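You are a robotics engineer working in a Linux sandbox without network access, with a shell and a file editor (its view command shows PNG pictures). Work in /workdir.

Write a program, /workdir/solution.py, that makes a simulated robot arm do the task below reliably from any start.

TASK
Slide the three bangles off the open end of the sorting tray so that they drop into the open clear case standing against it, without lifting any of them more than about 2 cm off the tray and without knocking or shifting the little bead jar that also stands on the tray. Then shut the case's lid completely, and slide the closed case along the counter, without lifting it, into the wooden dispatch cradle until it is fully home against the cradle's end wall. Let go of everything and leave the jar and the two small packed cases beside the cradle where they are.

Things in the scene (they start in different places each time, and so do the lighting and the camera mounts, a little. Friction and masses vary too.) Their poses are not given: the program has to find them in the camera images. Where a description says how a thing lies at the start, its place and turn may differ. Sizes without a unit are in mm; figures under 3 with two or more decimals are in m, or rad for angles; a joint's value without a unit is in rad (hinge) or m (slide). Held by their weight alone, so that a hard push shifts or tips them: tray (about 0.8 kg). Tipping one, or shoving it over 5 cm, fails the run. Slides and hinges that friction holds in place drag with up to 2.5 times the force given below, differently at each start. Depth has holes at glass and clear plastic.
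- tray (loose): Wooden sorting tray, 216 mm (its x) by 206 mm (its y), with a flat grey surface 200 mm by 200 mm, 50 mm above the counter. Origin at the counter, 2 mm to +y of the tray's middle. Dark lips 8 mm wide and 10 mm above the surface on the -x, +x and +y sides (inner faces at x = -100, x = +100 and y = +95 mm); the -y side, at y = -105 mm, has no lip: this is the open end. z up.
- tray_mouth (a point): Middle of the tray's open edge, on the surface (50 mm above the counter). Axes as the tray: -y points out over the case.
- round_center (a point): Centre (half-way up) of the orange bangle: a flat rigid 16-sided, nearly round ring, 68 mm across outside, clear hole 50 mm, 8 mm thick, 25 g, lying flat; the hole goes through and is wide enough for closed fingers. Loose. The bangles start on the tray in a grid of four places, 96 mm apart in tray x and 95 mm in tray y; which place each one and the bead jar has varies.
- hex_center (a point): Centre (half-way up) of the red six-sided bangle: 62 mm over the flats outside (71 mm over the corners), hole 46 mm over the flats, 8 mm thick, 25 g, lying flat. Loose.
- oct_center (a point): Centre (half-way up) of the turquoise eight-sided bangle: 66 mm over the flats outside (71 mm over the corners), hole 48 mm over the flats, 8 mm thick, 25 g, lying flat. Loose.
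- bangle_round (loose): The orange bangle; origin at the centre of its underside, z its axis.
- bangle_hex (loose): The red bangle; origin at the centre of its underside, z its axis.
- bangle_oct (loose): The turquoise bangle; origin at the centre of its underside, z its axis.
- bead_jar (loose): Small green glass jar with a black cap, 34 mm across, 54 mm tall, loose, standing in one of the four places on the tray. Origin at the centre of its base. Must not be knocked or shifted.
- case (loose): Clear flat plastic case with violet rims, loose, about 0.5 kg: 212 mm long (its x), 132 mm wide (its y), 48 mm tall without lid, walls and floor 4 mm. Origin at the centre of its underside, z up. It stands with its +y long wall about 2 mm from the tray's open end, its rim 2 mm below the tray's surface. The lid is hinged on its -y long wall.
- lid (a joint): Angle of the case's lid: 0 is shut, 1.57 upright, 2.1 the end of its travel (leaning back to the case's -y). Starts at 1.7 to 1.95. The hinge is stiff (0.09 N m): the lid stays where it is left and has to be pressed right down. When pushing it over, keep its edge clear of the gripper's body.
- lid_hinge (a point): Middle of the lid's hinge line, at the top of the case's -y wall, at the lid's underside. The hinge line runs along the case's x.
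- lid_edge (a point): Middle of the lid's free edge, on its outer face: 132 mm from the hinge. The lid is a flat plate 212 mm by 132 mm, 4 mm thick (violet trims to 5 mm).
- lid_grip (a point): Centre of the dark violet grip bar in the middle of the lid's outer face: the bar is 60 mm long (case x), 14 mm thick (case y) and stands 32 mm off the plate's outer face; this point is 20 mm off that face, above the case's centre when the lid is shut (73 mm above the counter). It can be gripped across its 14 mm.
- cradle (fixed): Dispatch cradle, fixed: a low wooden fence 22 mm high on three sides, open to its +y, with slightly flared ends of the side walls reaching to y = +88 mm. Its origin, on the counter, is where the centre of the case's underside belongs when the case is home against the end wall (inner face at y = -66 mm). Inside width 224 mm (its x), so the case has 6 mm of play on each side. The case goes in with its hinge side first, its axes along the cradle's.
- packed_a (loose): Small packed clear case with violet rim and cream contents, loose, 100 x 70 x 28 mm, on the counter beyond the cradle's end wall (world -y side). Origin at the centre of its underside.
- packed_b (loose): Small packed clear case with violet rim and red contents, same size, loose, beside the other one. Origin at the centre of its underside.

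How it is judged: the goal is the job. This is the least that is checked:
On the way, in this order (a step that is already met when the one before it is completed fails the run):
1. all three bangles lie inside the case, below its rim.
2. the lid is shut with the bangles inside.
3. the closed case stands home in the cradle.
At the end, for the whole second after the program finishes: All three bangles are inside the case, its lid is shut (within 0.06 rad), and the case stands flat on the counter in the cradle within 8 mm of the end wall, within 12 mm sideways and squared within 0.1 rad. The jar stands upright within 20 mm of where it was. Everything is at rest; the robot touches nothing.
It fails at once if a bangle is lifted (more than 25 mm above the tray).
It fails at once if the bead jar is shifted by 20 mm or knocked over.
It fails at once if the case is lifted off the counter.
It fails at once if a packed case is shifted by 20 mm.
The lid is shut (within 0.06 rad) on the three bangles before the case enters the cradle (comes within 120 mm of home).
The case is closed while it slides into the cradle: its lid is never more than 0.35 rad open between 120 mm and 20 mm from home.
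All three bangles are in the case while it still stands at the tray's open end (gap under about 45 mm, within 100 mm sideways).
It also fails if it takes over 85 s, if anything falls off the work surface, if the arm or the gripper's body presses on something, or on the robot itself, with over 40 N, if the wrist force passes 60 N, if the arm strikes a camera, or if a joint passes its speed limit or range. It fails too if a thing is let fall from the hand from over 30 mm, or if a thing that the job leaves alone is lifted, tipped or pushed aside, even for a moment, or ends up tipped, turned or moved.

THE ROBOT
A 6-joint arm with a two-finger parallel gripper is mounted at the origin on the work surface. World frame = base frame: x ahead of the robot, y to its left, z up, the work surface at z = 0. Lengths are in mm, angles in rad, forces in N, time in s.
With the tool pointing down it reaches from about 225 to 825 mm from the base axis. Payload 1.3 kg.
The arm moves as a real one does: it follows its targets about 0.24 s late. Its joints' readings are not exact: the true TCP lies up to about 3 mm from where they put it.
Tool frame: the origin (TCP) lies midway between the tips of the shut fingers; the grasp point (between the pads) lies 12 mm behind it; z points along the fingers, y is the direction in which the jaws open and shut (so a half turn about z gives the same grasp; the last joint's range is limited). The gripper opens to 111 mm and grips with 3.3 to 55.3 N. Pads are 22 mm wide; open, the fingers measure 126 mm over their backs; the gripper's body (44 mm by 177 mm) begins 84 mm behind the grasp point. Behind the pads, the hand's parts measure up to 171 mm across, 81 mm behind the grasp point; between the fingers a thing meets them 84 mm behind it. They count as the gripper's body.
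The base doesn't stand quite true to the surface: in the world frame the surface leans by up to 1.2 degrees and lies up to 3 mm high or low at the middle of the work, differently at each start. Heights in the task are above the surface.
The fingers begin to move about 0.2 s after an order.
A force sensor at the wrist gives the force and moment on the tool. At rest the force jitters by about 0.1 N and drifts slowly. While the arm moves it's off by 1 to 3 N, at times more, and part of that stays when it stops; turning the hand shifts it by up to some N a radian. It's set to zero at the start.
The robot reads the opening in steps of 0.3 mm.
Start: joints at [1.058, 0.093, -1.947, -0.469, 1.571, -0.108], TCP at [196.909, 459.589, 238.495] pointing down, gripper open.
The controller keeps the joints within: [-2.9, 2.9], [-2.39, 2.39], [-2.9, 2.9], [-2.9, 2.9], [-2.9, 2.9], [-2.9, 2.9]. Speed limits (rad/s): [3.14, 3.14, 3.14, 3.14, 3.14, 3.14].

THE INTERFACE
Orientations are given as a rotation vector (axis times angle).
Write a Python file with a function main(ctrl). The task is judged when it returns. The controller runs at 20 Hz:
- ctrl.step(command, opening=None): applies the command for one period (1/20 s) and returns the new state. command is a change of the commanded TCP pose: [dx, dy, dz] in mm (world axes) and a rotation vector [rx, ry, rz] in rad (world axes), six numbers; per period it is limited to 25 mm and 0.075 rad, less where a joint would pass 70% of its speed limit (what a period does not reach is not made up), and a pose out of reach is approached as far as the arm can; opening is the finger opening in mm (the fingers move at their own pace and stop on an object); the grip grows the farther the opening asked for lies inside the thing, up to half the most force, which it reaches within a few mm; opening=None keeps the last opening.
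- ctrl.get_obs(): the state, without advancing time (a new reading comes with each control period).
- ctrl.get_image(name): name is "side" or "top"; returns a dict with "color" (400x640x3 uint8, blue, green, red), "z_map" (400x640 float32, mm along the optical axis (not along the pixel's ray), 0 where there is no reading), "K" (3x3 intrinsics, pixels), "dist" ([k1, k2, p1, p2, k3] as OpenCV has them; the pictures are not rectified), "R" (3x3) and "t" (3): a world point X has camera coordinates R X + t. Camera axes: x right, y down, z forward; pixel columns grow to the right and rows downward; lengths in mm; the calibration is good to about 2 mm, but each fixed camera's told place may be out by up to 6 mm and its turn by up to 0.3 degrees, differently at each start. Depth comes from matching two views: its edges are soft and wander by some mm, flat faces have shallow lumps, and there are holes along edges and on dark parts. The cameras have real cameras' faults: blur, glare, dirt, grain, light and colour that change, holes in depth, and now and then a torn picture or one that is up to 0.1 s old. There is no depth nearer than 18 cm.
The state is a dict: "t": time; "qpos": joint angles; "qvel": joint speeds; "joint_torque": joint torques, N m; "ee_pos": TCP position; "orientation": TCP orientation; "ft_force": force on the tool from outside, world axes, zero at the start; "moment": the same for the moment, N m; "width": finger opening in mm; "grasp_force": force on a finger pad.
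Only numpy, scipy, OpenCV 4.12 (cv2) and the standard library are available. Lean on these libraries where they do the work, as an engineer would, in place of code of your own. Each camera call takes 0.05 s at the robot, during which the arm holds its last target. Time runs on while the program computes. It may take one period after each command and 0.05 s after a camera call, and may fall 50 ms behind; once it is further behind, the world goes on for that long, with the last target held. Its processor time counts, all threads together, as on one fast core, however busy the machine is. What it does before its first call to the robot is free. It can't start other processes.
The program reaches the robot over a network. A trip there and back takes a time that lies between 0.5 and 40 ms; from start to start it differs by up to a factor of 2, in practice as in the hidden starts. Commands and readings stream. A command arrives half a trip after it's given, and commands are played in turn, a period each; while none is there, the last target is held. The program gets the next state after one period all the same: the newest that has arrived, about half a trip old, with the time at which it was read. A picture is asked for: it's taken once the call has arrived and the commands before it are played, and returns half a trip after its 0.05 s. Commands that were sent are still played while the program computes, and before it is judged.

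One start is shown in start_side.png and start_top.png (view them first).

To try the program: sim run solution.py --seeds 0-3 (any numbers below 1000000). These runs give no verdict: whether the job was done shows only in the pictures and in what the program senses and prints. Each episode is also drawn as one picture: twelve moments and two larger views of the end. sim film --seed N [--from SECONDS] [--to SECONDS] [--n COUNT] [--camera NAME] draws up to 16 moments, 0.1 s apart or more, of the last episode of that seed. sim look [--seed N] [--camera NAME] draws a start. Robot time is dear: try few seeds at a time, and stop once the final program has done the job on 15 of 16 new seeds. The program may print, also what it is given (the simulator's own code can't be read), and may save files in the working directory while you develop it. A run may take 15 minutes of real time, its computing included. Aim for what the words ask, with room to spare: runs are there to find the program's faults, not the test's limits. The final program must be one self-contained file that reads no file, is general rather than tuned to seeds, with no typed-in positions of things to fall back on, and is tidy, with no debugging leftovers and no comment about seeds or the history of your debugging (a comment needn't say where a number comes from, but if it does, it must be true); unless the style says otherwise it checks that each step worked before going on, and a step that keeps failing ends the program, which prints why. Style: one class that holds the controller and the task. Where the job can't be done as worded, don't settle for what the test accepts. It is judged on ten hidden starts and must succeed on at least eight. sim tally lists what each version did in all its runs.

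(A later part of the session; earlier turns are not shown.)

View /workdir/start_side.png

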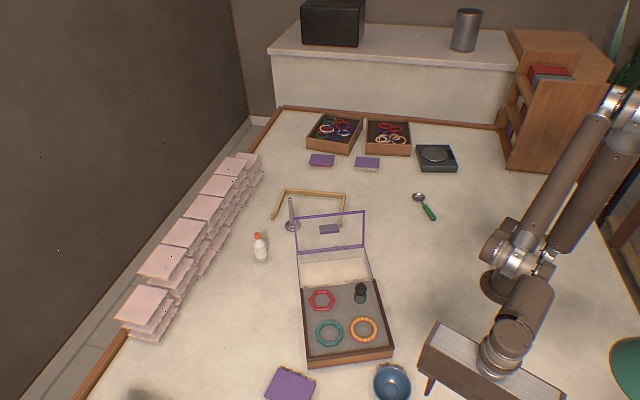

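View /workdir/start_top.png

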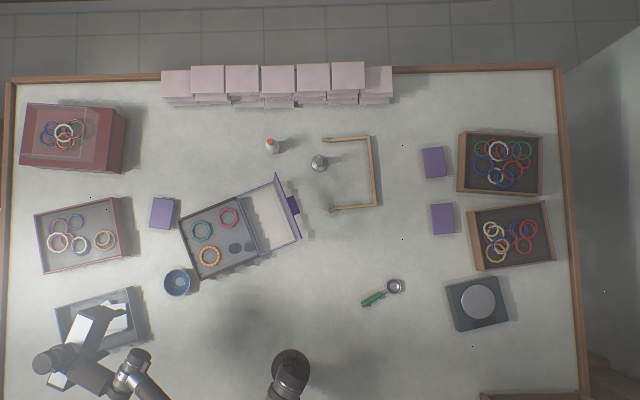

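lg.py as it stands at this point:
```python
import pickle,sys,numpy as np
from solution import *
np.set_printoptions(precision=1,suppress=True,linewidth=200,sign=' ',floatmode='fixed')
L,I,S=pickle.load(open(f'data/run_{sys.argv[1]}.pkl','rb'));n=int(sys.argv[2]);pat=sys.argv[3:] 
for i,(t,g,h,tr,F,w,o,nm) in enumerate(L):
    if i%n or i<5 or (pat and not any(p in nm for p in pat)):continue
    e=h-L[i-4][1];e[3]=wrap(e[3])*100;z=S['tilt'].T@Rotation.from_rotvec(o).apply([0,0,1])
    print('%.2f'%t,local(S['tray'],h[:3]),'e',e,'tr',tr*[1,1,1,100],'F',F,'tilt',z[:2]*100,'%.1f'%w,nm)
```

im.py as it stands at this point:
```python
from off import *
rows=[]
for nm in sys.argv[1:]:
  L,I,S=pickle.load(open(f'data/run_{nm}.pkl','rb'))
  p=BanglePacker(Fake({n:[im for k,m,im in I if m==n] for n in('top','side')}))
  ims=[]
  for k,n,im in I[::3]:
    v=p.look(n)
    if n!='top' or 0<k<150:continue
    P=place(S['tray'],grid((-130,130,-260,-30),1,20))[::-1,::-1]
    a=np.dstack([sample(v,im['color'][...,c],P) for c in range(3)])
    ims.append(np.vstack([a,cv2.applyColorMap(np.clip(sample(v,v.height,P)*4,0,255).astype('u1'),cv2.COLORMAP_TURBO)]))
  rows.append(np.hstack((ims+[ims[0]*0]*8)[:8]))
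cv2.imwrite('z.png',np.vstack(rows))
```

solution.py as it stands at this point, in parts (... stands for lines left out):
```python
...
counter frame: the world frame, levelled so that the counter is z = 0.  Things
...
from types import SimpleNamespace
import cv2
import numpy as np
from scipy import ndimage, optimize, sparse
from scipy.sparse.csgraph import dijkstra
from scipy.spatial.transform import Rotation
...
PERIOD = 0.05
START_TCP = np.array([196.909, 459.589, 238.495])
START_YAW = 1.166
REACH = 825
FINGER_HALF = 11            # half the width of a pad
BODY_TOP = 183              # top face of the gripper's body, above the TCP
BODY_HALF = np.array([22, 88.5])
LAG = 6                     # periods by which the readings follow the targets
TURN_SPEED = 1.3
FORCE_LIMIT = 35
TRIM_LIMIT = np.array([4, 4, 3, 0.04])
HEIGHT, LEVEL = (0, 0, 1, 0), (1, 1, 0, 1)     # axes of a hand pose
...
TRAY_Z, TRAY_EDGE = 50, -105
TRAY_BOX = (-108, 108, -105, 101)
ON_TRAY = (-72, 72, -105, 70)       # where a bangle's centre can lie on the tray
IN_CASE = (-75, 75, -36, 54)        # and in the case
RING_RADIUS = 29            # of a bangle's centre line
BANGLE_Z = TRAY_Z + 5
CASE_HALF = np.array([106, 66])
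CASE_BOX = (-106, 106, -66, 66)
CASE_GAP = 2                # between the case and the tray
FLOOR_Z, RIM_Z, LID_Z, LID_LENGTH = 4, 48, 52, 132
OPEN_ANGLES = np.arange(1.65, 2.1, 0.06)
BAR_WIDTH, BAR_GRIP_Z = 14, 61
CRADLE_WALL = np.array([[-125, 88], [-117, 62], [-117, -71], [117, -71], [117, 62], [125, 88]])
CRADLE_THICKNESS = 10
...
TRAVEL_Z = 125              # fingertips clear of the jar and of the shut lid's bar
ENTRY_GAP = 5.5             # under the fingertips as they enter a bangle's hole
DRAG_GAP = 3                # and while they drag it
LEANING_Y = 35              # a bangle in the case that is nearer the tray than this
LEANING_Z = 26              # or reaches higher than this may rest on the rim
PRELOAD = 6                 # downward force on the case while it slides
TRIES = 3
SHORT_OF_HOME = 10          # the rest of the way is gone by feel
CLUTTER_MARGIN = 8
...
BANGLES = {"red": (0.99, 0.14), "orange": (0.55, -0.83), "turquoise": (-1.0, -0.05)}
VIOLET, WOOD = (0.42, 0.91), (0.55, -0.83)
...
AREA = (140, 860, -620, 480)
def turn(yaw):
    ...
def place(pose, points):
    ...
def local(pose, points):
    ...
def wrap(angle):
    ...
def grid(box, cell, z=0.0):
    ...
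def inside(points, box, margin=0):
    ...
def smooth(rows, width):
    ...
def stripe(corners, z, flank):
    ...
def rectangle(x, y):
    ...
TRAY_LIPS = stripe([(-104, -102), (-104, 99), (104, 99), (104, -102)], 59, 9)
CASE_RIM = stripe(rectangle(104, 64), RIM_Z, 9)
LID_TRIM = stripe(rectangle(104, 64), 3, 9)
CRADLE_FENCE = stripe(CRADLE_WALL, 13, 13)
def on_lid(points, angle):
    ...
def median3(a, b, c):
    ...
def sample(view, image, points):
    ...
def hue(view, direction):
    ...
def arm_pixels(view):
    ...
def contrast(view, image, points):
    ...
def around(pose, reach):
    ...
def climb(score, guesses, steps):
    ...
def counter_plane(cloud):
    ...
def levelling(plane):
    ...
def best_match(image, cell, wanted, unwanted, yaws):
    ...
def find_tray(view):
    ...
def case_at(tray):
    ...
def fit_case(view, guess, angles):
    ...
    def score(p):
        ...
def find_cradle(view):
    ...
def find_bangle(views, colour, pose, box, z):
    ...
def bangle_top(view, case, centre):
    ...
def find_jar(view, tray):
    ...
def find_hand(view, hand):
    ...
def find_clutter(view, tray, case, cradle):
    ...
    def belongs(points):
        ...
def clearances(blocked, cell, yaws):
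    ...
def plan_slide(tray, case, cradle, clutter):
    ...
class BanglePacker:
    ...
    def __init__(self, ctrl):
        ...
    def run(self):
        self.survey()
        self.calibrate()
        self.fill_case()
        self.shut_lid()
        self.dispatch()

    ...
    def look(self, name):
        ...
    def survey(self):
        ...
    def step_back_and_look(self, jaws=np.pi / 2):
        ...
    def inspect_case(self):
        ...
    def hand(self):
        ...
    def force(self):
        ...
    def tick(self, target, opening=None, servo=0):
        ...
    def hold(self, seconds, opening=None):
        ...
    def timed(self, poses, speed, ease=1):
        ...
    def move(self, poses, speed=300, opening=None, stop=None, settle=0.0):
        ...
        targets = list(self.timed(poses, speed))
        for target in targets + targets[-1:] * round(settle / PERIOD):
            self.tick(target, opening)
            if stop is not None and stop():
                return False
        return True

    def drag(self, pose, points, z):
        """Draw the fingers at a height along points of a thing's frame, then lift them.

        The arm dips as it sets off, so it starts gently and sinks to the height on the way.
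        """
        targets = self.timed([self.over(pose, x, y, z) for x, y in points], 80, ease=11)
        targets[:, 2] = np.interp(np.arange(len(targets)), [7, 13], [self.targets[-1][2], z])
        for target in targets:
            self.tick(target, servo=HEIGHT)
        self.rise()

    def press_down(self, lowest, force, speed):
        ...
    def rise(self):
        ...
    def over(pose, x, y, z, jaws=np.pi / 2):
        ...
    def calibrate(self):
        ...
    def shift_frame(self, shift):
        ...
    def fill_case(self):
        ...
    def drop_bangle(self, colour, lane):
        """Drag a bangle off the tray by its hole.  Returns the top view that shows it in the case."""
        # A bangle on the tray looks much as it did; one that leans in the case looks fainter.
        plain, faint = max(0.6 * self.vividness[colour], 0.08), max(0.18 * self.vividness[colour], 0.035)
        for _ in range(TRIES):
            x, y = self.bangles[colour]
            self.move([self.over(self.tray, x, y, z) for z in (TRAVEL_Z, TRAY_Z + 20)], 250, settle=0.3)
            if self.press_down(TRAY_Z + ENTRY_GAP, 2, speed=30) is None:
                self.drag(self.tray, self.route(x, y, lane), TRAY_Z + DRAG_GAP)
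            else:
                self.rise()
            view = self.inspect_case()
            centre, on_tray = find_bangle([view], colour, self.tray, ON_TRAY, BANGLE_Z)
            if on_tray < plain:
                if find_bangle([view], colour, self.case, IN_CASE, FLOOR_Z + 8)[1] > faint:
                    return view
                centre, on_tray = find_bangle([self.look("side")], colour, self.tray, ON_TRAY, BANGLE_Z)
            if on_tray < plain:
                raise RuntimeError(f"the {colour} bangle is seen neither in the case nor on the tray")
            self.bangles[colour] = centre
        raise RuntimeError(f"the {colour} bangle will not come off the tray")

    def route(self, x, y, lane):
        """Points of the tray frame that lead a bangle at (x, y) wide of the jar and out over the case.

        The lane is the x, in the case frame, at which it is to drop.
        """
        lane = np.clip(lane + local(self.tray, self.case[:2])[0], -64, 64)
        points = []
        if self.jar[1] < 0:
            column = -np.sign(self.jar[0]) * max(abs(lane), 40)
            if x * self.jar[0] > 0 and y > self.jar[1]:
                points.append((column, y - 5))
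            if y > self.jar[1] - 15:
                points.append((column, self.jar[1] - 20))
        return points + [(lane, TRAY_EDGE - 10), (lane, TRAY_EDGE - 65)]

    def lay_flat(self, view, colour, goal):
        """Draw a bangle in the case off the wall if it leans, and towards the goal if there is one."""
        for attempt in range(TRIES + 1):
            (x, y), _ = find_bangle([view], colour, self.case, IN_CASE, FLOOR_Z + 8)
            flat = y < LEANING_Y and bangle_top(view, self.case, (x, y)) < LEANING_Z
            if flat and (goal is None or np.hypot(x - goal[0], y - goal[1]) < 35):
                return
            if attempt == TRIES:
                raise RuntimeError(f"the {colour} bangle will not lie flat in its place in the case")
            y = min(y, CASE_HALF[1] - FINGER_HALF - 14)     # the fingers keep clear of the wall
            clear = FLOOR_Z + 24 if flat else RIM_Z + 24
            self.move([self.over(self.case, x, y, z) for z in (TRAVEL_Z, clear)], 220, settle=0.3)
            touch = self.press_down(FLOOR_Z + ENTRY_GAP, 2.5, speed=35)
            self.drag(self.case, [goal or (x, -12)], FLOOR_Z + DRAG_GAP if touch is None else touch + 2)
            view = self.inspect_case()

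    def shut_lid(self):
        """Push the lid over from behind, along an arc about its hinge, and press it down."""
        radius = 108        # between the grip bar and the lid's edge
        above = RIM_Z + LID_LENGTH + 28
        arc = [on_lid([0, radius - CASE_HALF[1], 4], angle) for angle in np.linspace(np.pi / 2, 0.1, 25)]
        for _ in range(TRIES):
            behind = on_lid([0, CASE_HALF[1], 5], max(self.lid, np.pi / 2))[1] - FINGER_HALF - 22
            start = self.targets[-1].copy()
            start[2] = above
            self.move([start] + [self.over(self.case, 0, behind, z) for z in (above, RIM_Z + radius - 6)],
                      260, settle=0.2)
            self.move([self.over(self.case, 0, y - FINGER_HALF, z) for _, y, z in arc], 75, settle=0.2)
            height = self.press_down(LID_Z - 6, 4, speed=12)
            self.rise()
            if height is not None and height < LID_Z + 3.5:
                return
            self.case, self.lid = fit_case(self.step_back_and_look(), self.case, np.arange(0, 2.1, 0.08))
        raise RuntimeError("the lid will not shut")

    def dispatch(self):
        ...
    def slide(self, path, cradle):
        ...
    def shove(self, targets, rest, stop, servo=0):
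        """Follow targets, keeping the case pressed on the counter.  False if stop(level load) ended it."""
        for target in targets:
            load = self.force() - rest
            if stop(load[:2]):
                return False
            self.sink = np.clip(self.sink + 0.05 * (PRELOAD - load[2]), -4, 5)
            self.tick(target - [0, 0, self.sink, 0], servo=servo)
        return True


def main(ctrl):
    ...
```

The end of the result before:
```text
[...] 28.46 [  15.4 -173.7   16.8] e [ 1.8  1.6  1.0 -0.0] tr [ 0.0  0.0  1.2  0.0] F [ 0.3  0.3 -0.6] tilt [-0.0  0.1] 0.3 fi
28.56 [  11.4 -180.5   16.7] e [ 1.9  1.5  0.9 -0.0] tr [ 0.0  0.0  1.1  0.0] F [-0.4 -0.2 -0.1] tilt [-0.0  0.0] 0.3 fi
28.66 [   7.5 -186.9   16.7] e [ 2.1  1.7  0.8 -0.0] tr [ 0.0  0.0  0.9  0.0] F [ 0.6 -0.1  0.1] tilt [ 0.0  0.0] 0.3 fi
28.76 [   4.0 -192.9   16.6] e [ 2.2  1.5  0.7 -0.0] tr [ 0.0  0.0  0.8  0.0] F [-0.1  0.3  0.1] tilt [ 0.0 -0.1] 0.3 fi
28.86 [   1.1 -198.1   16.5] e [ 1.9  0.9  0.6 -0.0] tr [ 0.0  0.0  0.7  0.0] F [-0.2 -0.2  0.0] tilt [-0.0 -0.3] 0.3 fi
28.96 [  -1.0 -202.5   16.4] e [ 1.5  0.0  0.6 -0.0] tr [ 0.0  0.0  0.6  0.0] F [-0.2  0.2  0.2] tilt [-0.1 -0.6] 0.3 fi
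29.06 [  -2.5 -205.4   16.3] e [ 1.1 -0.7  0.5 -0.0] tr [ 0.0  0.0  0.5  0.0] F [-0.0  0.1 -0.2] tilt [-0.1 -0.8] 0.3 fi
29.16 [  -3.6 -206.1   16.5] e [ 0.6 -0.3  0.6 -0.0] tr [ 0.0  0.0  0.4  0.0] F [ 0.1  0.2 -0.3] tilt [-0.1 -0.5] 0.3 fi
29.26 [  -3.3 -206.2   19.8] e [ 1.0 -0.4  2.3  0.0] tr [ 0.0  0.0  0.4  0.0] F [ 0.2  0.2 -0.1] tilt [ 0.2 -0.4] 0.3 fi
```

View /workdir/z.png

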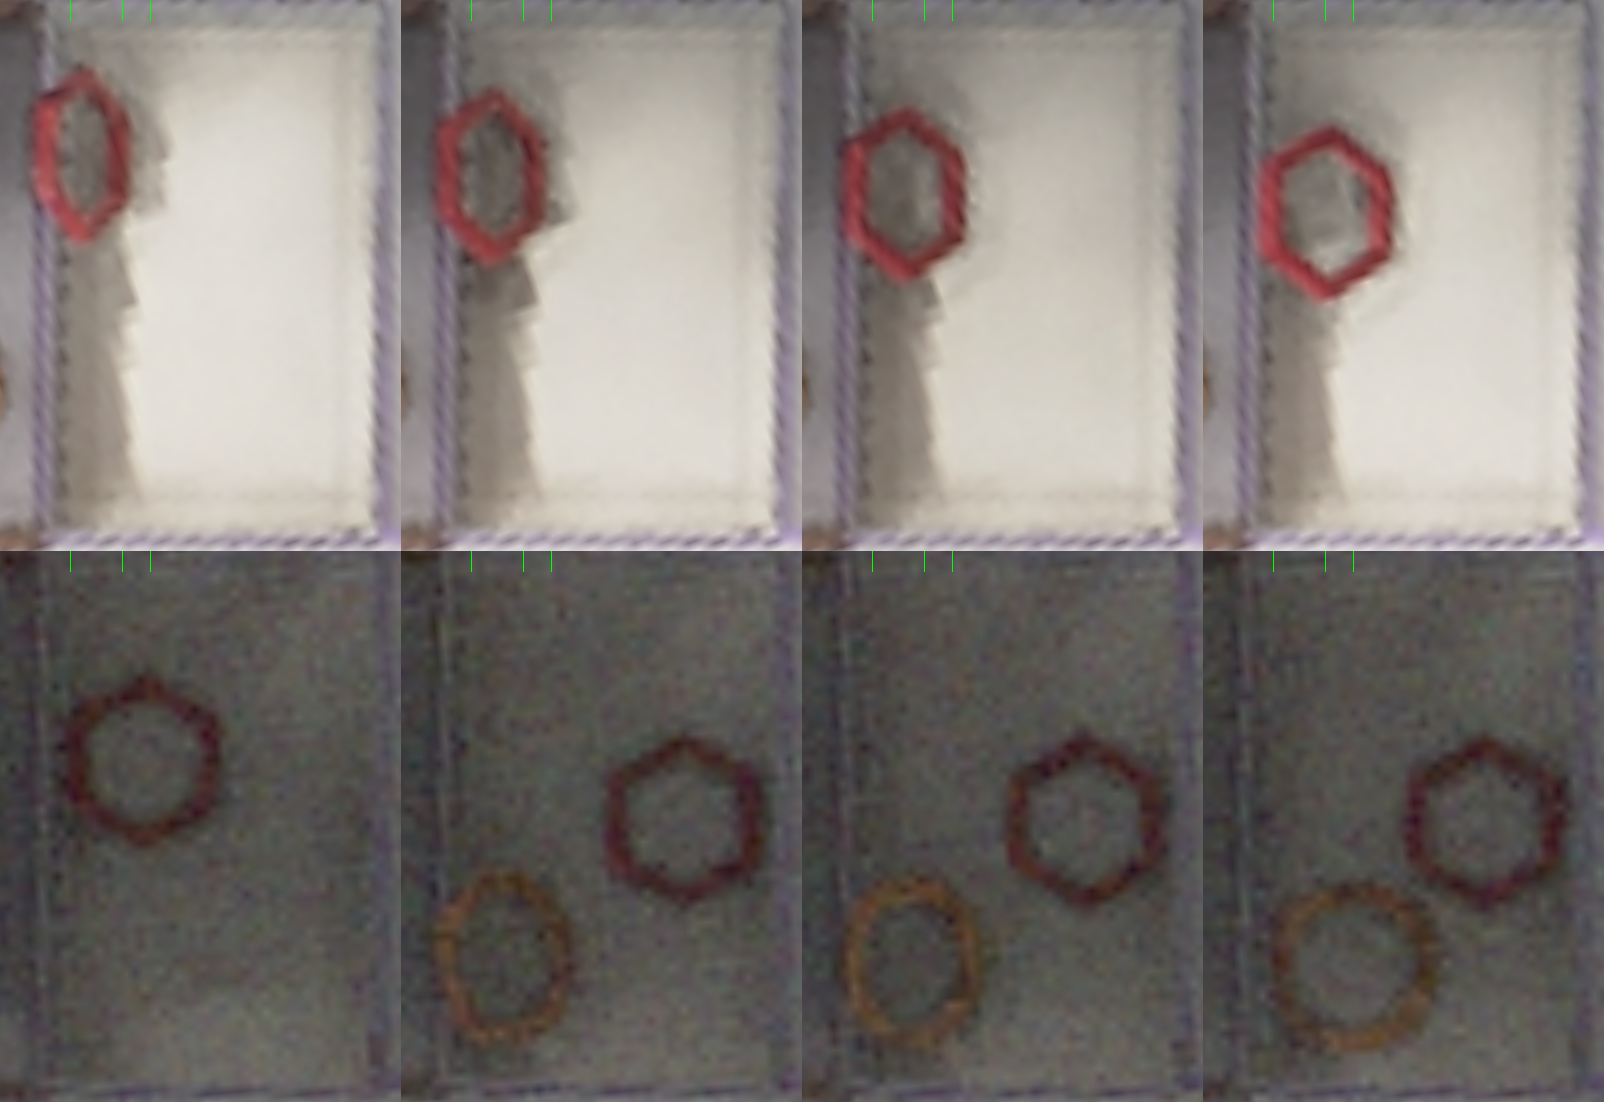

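```bash
cd /workdir; python3 - <<'E'
s=open('solution.py').read()
def between(a,b,new):
    global s
    i=s.index(a);j=s.index(b,i);s=s[:i]+new+s[j:]
def rep(a,b):
    global s
    assert a in s,a
    s=s.replace(a,b)
rep("def drag(self, pose, points, z):","def drag(self, pose, points, z, dash=0):")
rep("sinks to the height on the way.\n","sinks to the height on the way.\n        The last dash mm are gone at four times the speed.\n")
rep('''        for target in targets:
            self.tick(target, servo=HEIGHT)
''','''        to_go = np.linalg.norm(targets[:, :2] - targets[-1, :2], axis=1)
        slow = max(np.count_nonzero(to_go > dash), 11)
        for target in [*targets[:slow], *targets[slow::4], targets[-1]]:
            self.tick(target, servo=HEIGHT)
''')
rep("                self.drag(self.tray, self.route(x, y, lane), TRAY_Z + DRAG_GAP)","                # A brisk exit carries the bangle's rear clear of the case's rim.\n                self.drag(self.tray, self.route(x, y, lane), TRAY_Z + DRAG_GAP, dash=125)")
between("        points = []\n        if self.jar[1] < 0:","    def lay_flat",'''        points = [(x, y)]
        if self.jar[1] < 0 and y > self.jar[1] + 25:
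            column = -np.sign(self.jar[0]) * max(abs(lane), 40)
            if x * self.jar[0] > 0:
                points.append((column, y - 5))
            points.append((column, self.jar[1] + 5))
        exit_x = np.polyval(np.polyfit([points[-1][1], TRAY_EDGE - 45], [points[-1][0], lane], 1), TRAY_EDGE - 95)
        return points[1:] + [(np.clip(exit_x, -75, 75), TRAY_EDGE - 95)]

''')
rep("CASE_HALF[1] - FINGER_HALF - 14)","CASE_HALF[1] - FINGER_HALF - 10)")
between("            clear = FLOOR_Z + 24","    def shut_lid",'''            touch = self.hook_in_case(x, y, FLOOR_Z + 24 if flat else RIM_Z + 24)
            self.drag(self.case, [goal or (x, -12)], FLOOR_Z + DRAG_GAP if touch is None else touch + 2)
            view = self.inspect_case()

    def hook_in_case(self, x, y, clear):
        """Feel down from a clear height into a bangle's hole.  Returns the height of a touch, if any."""
        self.move([self.over(self.case, x, y, z) for z in (TRAVEL_Z, clear)], 220, settle=0.3)
        touch = self.press_down(FLOOR_Z + ENTRY_GAP, 2.5, speed=35)
        if touch is not None and touch < LEANING_Z and y > LEANING_Y:
            # The fingers stand on the foot of a steep bangle: draw it out to open the hole.
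            self.move([self.over(self.case, x, at, touch - 0.5) for at in (y, y - 18)], 30, settle=0.1)
            self.move([self.over(self.case, x, at, touch + 9) for at in (y - 18, y - 2)], 60, settle=0.2)
            touch = self.press_down(FLOOR_Z + ENTRY_GAP, 2.5, speed=25)
        return touch

''')
open('solution.py','w').write(s)
E
cat solution.py wrap.txt | sed 's/^        self.shut_lid()$/        return/' > fill.py; sed 's/dash=125/dash=0/' fill.py > lean.py; sim run lean.py --seeds 1006; python3 lg.py 596_149 2 hook_in_case | cut -c1-120 | sed -n 28,60p;  sim run fill.py --seeds 1005,1006,14; python3 im.py 596_149 618_183 644_40; sim tally | tail -3
```

View /workdir/z.png

```text
seed 1006: ran (61.17 s, 0.27 s of it while the program computed)
  peaks (forces smoothed over 0.04 s; joint_speed as a share of its limit): {'wrist_N': 10.41, 'joint_speed': 0.4}
  printed:
    case [   0.8 -169.1]; touch 51.0; case [   0.8 -173.2]; touch 13.8; case [   0.3 -173.5]; ring [  6. -22.] 14; case [   0.4 -173.3]; case [   0.3 -173.4]; ring [-50.   0.] 14; case [   0.4 -173.4]; touch 12.2; case [  -1.9 -177.9]; ring [54.  8.] 12; Done: the case is filled, shut and home in the cradle.
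    log 596_149 origin [ 3.6  0.4 -5.7] jar [-55.23687851  37.24677041]
seed 1006 drawn, picture: /workdir/pics/film_29_1006.png
1 run
17.80 [  50.3 -128.3   52.2] e [ 0.0 -0.1  1.0  0.0] tr [ 0.0  0.0  0.0  0.0] F [ 0.2 -0.0  0.0] tilt [-0.0  0.0] 0.3 fi
17.90 [  50.3 -128.3   48.8] e [ 0.0 -0.1  1.1  0.0] tr [ 0.0  0.0  0.0  0.0] F [-0.3  0.1  0.4] tilt [-0.0  0.0] 0.3 fi
18.00 [  50.4 -128.3   45.3] e [ 0.0 -0.2  1.1  0.0] tr [ 0.0  0.0  0.0  0.0] F [ 0.0 -0.2  0.4] tilt [-0.0  0.0] 0.3 fi
18.10 [  50.4 -128.4   41.9] e [ 0.1 -0.3  1.1  0.0] tr [ 0.0  0.0  0.0  0.0] F [ 0.1  0.0  0.4] tilt [ 0.0  0.0] 0.3 fi
18.20 [  50.4 -128.5   38.4] e [ 0.0 -0.4  1.1 -0.0] tr [ 0.0  0.0  0.0  0.0] F [-0.2  0.4 -0.1] tilt [-0.0 -0.0] 0.3 fi
18.30 [  50.4 -128.5   34.9] e [ 0.1 -0.4  1.1 -0.0] tr [ 0.0  0.0  0.0  0.0] F [-0.3 -0.1 -0.1] tilt [ 0.0  0.0] 0.3 fi
18.40 [  50.5 -128.6   31.5] e [ 0.1 -0.4  1.1 -0.1] tr [ 0.0  0.0  0.0  0.0] F [ 0.2 -0.0  0.1] tilt [ 0.0  0.0] 0.3 fi
18.50 [  50.5 -128.6   28.0] e [ 0.0 -0.5  1.1 -0.1] tr [ 0.0  0.0  0.0  0.0] F [ 0.2  0.2 -0.1] tilt [ 0.0  0.0] 0.3 fi
18.60 [  50.5 -128.7   24.5] e [ 0.1 -0.5  1.1 -0.1] tr [ 0.0  0.0  0.0  0.0] F [ 0.3  0.0  0.3] tilt [ 0.0 -0.0] 0.3 fi
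18.70 [  50.5 -128.7   21.0] e [ 0.1 -0.6  1.1 -0.1] tr [ 0.0  0.0  0.0  0.0] F [-0.0 -0.1  0.2] tilt [ 0.0  0.0] 0.3 fi
18.80 [  50.5 -128.7   17.5] e [ 0.0 -0.6  1.1 -0.1] tr [ 0.0  0.0  0.0  0.0] F [-0.1 -0.0 -0.0] tilt [-0.0  0.0] 0.3 fi
18.90 [  50.5 -128.8   14.2] e [ 0.0 -0.7  1.2 -0.1] tr [ 0.0  0.0  0.0  0.0] F [-0.5  0.4  1.2] tilt [-0.0 -0.0] 0.3 fi
19.00 [  51.9 -129.1   13.6] e [ 1.3 -1.4  3.5 -0.1] tr [ 0.0  0.0  0.0  0.0] F [-2.1 -0.1  5.9] tilt [ 0.5 -0.3] 0.3 fi
19.10 [  52.3 -129.0   13.6] e [ 1.7 -1.4  4.1 -0.1] tr [ 0.0  0.0  0.0  0.0] F [-1.5  0.1  5.9] tilt [ 0.6 -0.3] 0.3 fi
19.20 [  52.3 -129.0   13.5] e [ 1.7 -1.5 -2.3 -0.1] tr [ 0.0  0.0  0.0  0.0] F [-1.1  0.2  6.0] tilt [ 0.6 -0.3] 0.3 fi
19.30 [  52.2 -129.1   13.5] e [ 1.5 -1.4 -2.3 -0.1] tr [ 0.0  0.0  0.0  0.0] F [ 0.2 -0.0  6.3] tilt [ 0.5 -0.3] 0.3 fi
19.40 [  52.1 -129.1   13.5] e [ 1.5 -1.5 -2.3 -0.1] tr [ 0.0  0.0  0.0  0.0] F [ 0.3 -0.0  6.3] tilt [ 0.4 -0.3] 0.3 fi
19.50 [  52.1 -129.1   13.5] e [ 1.5 -1.5 -2.3 -0.1] tr [ 0.0  0.0  0.0  0.0] F [ 0.6 -0.0  6.4] tilt [ 0.4 -0.3] 0.3 fi
19.60 [  52.1 -129.1   13.5] e [ 1.5 -1.3 -1.0 -0.1] tr [ 0.0  0.0  0.0  0.0] F [ 0.6 -0.2  6.7] tilt [ 0.4 -0.3] 0.3 fi
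19.70 [  52.1 -129.1   13.5] e [ 2.1  0.4  0.2  0.1] tr [ 0.0  0.0  0.0  0.0] F [ 0.2  0.3  6.8] tilt [ 0.5 -0.3] 0.3 fi
19.80 [  52.1 -129.1   13.5] e [ 2.9  3.1  0.2  0.1] tr [ 0.0  0.0  0.0  0.0] F [ 0.3 -0.2  7.1] tilt [ 0.6  0.4] 0.3 fi
19.90 [  52.1 -129.4   13.5] e [ 3.7  5.7  0.2  0.3] tr [ 0.0  0.0  0.0  0.0] F [ 1.2  1.5  7.3] tilt [ 0.8  1.1] 0.3 fi
20.00 [  52.0 -130.0   13.4] e [ 4.3  7.9  0.1  0.5] tr [ 0.0  0.0  0.0  0.0] F [ 0.8  2.6  8.3] tilt [ 1.0  1.6] 0.3 fi
20.10 [  52.0 -132.0   13.3] e [ 4.6  8.8  0.0  0.1] tr [ 0.0  0.0  0.0  0.0] F [ 0.9  2.7  8.3] tilt [ 1.0  1.6] 0.3 fi
20.20 [  52.0 -134.4   13.4] e [ 4.7  9.3  0.1 -0.9] tr [ 0.0  0.0  0.0  0.0] F [ 0.7  2.6  8.6] tilt [ 1.0  1.6] 0.3 fi
20.30 [  52.0 -136.0   13.4] e [ 4.7  9.2  0.1 -0.9] tr [ 0.0  0.0  0.0  0.0] F [ 1.0  2.6  8.7] tilt [ 1.0  1.6] 0.3 fi
20.40 [  51.8 -137.4   13.5] e [ 4.1  7.9  0.2 -1.0] tr [ 0.0  0.0  0.0  0.0] F [ 1.0  1.7  6.3] tilt [ 0.9  1.5] 0.3 fi
20.50 [  50.6 -140.1   13.8] e [ 2.2  5.7 -2.4 -1.0] tr [ 0.0  0.0  0.0  0.0] F [ 0.7  0.7  3.0] tilt [ 0.3  1.0] 0.3 fi
20.60 [  48.3 -142.4   14.3] e [-0.9  3.6 -6.9 -0.8] tr [ 0.0  0.0  0.0  0.0] F [-0.1 -0.1 -0.1] tilt [-0.7  0.5] 0.3 fi
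20.70 [  47.8 -143.0   16.1] e [-2.8 -0.7 -6.7 -0.7] tr [ 0.0  0.0  0.0  0.0] F [ 0.1 -0.2  0.2] tilt [-0.9  0.2] 0.3 fi
20.80 [  47.0 -142.6   16.9] e [-5.2 -5.4 -5.9 -0.9] tr [ 0.0  0.0  0.0  0.0] F [-0.0 -0.1 -0.4] tilt [-1.2 -0.5] 0.3 fi
20.90 [  47.9 -137.5   19.0] e [-4.2 -5.4 -3.8 -0.6] tr [ 0.0  0.0  0.0  0.0] F [ 0.6 -0.4  0.1] tilt [-0.8 -0.4] 0.3 fi
21.00 [  48.2 -130.9   20.9] e [-2.2 -0.1 -1.9 -0.3] tr [ 0.0  0.0  0.0  0.0] F [-0.2  0.9  0.4] tilt [-0.4  0.9] 0.3 fi
seed 1005: ran (34.31 s, 0.26 s of it while the program computed)
  peaks (forces smoothed over 0.04 s; joint_speed as a share of its limit): {'wrist_N': 2.92, 'joint_speed': 0.41}
  printed:
    case [   4.4 -172.7]; touch 52.7; case [   4.1 -173. ]; ring [39. 24.] 12; case [   4.8 -172.9]; ring [  0. -24.] 12; case [   4.8 -173.9]; ring [-54.  27.] 12; case [   5.3 -173.2]; ring [54. 26.] 13; Done: the case is filled, shut and home in the cradle.
    log 618_183 origin [4.3 3.3 0. ] jar [-44.47652343  43.01632571]
seed 1006: ran (34.39 s, 0.29 s of it while the program computed)
  peaks (forces smoothed over 0.04 s; joint_speed as a share of its limit): {'wrist_N': 3.22, 'joint_speed': 0.4}
  printed:
    case [   0.8 -169.1]; touch 51.4; case [   0.6 -173.1]; ring [46. 26.] 13; case [   0.7 -173.1]; ring [  6. -24.] 12; case [   0.6 -173. ]; ring [-51.  22.] 13; case [   0.7 -173.1]; ring [57. 21.] 12; Done: the case is filled, shut and home in the cradle.
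    log 596_149 origin [ 3.2  0.  -5.7] jar [-55.23687851  37.24677041]
seed 14: ran (37.68 s, 0.25 s of it while the program computed)
  peaks (forces smoothed over 0.04 s; joint_speed as a share of its limit): {'wrist_N': 4.66, 'joint_speed': 0.42}
  printed:
    case [   3.  -169.5]; touch 51.5; case [   3.1 -173. ]; ring [-46.  14.] 13; case [   3. -173.]; ring [ 56. -24.] 13; case [   3. -173.]; ring [ 0. 18.] 13; case [   3.1 -172.9]; ring [-68.  20.] 13; Done: the case is filled, shut and home in the cradle.
    log 644_40 origin [ 4.5 -5.2 -8.6] jar [ 49.0920999  -55.54882372]
seed 14 drawn, picture: /workdir/pics/film_32_14.png
seed 1005 drawn, picture: /workdir/pics/film_32_1005.png
seed 1006 drawn, picture: /workdir/pics/film_32_1006.png
3 run
version 10, lean.py: 1 runs, on seeds 1006; peak wrist force 10 N, highest fall 8 mm, largest shift of a thing to be left alone 0 mm
version 11, fill.py: 3 runs, on seeds 14,1005-1006; peak wrist force 5 N, highest fall 12 mm, largest shift of a thing to be left alone 0 mm
The program as it stands hasn't run.
```

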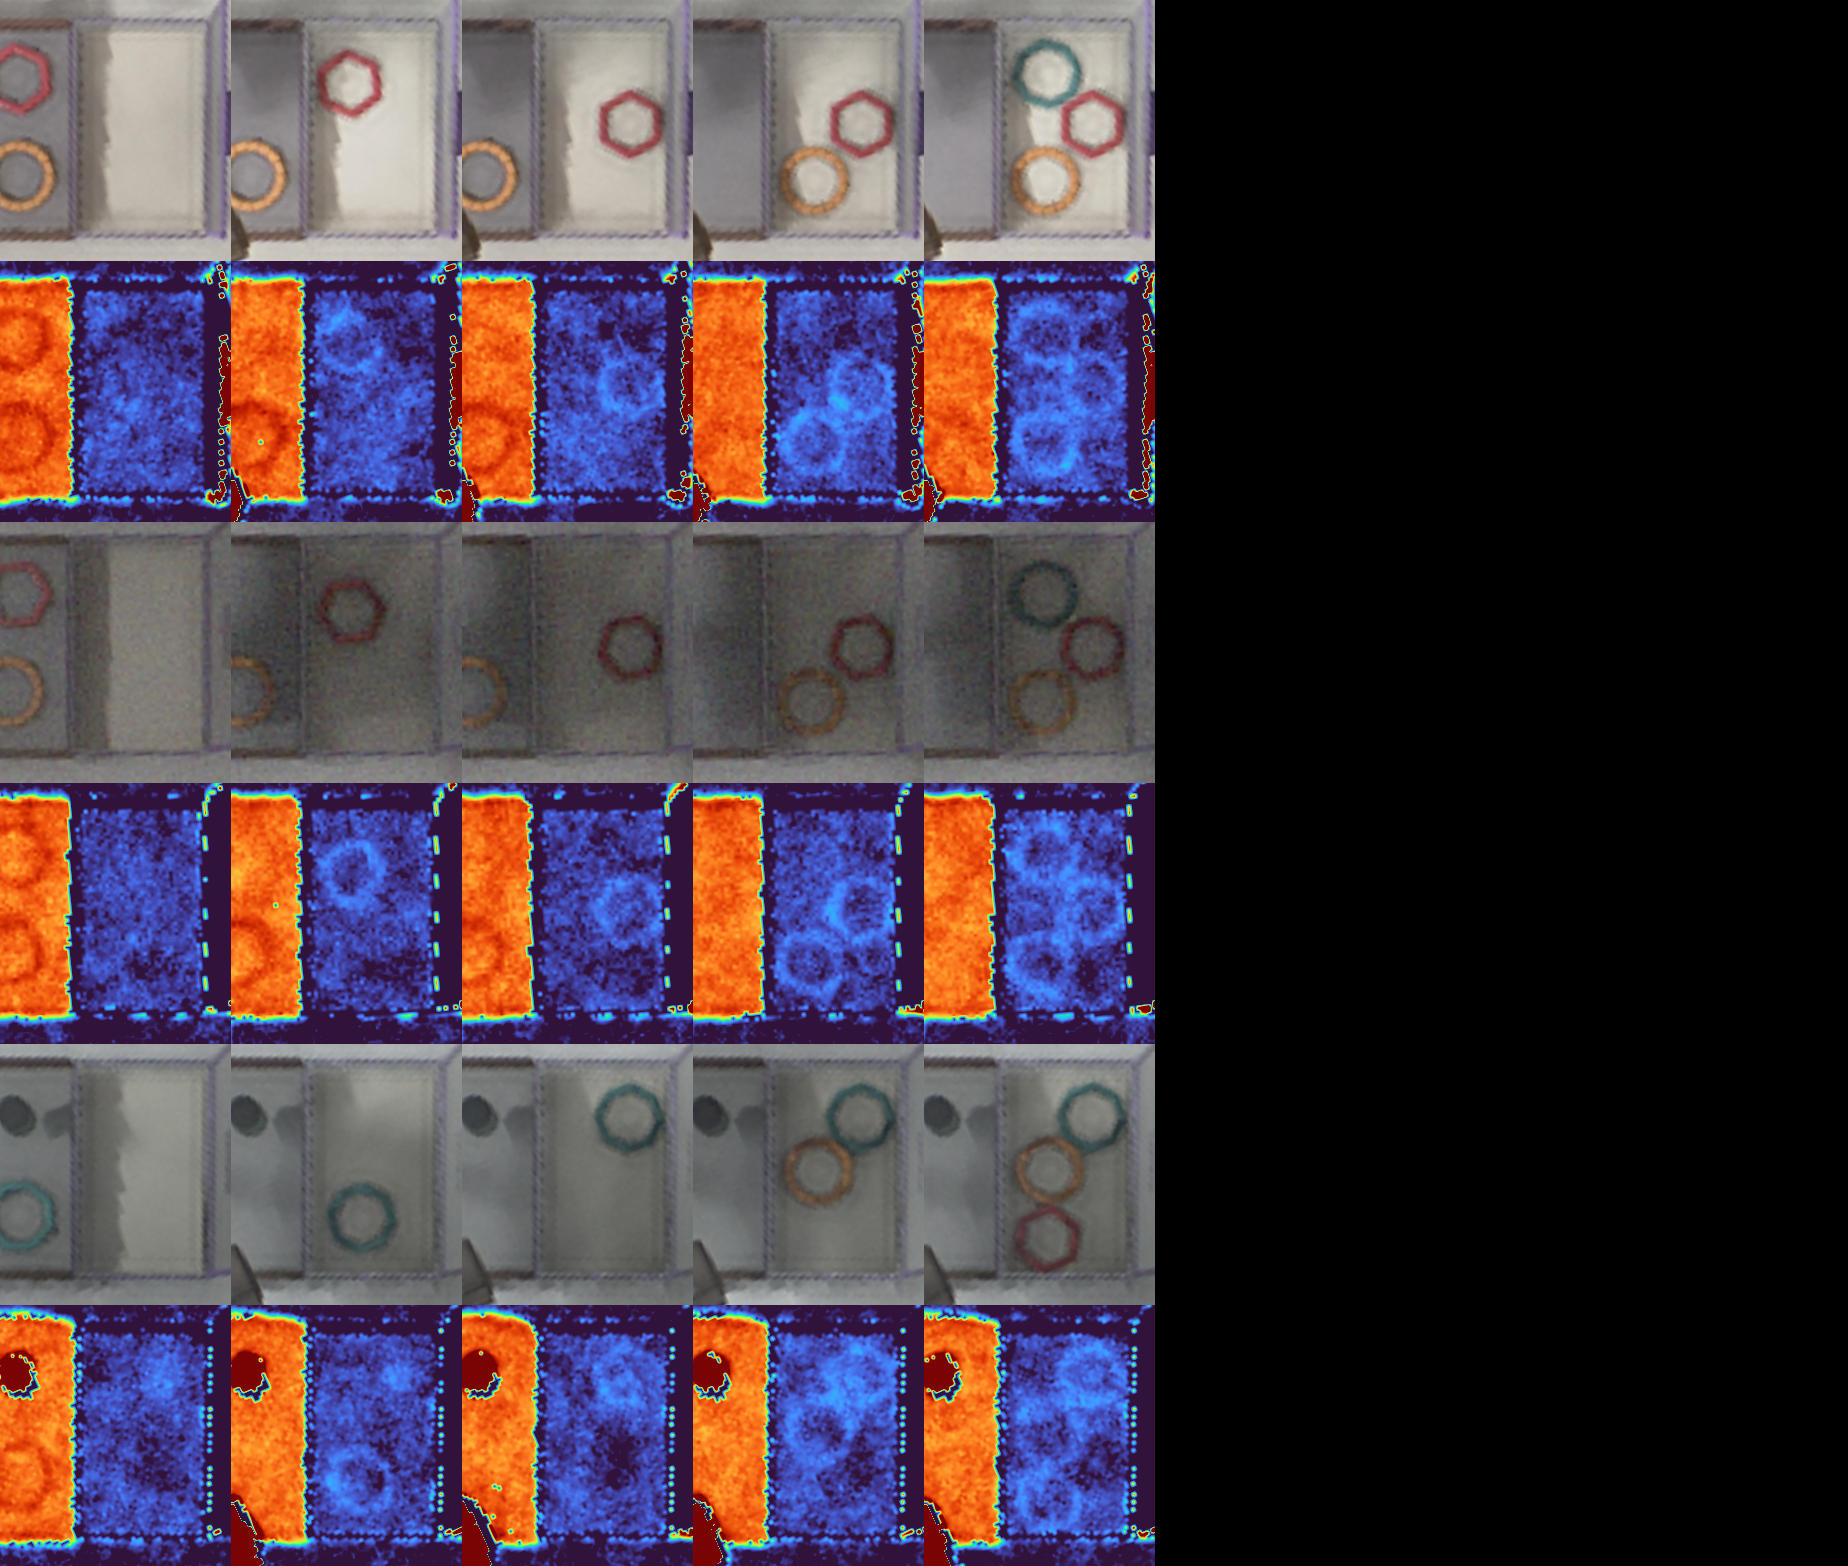

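```bash
cd /workdir; awk 'length>120' solution.py; grep -n "print(" solution.py; sim run solution.py --seeds 2000-2007 | grep -v "printed:\|drawn"; sim tally | tail -1
cat > ends.py <<'E'
import cv2,numpy as np,sys,glob,os
I=[]
for s in sys.argv[1:]:
    i=cv2.imread(max(glob.glob(f'pics/film_*_{s}.png'),key=os.path.getmtime))[760:1020,120:500].copy();cv2.putText(i,s,(5,20),0,.6,(0,0,255),2);I.append(i)
while len(I)%4:I.append(I[0]*0)
cv2.imwrite('z2.png',cv2.resize(np.vstack([np.hstack(I[k:k+4]) for k in range(0,len(I),4)]),None,fx=1.3,fy=1.3,interpolation=2))
E
python3 ends.py $(seq 2000 2007)
```

View /workdir/z2.png

```text
756:        print("Done: the case is filled, shut and home in the cradle.")
758:        print(f"Stopped: {reason}.")
seed 2000: ran (60.23 s, 0.73 s of it while the program computed)
  peaks (forces smoothed over 0.04 s; joint_speed as a share of its limit): {'wrist_N': 14.57, 'joint_speed': 0.46}
    Done: the case is filled, shut and home in the cradle.
seed 2001: ran (62.11 s, 0.79 s of it while the program computed)
  peaks (forces smoothed over 0.04 s; joint_speed as a share of its limit): {'wrist_N': 14.6, 'joint_speed': 0.45}
    Done: the case is filled, shut and home in the cradle.
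seed 2002: ran (62.48 s, 0.8 s of it while the program computed)
  peaks (forces smoothed over 0.04 s; joint_speed as a share of its limit): {'wrist_N': 14.21, 'joint_speed': 0.44}
    Done: the case is filled, shut and home in the cradle.
seed 2003: ran (61.92 s, 0.76 s of it while the program computed)
  peaks (forces smoothed over 0.04 s; joint_speed as a share of its limit): {'wrist_N': 14.75, 'joint_speed': 0.45}
    Done: the case is filled, shut and home in the cradle.
seed 2004: ran (61.37 s, 0.75 s of it while the program computed)
  peaks (forces smoothed over 0.04 s; joint_speed as a share of its limit): {'wrist_N': 9.01, 'joint_speed': 0.47}
    Done: the case is filled, shut and home in the cradle.
seed 2005: ran (60.58 s, 0.68 s of it while the program computed)
  peaks (forces smoothed over 0.04 s; joint_speed as a share of its limit): {'wrist_N': 16.36, 'joint_speed': 0.45}
    Done: the case is filled, shut and home in the cradle.
seed 2006: ran (83.73 s, 0.8 s of it while the program computed)
  peaks (forces smoothed over 0.04 s; joint_speed as a share of its limit): {'wrist_N': 16.57, 'joint_speed': 0.43}
    Done: the case is filled, shut and home in the cradle.
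seed 2007: ran (58.13 s, 0.77 s of it while the program computed)
  peaks (forces smoothed over 0.04 s; joint_speed as a share of its limit): {'wrist_N': 14.98, 'joint_speed': 0.45}
    Done: the case is filled, shut and home in the cradle.
8 run
version 12, solution.py as it stands: 8 runs, on seeds 2000-2007; peak wrist force 17 N, highest fall 14 mm, largest shift of a thing to be left alone 1 mm
```

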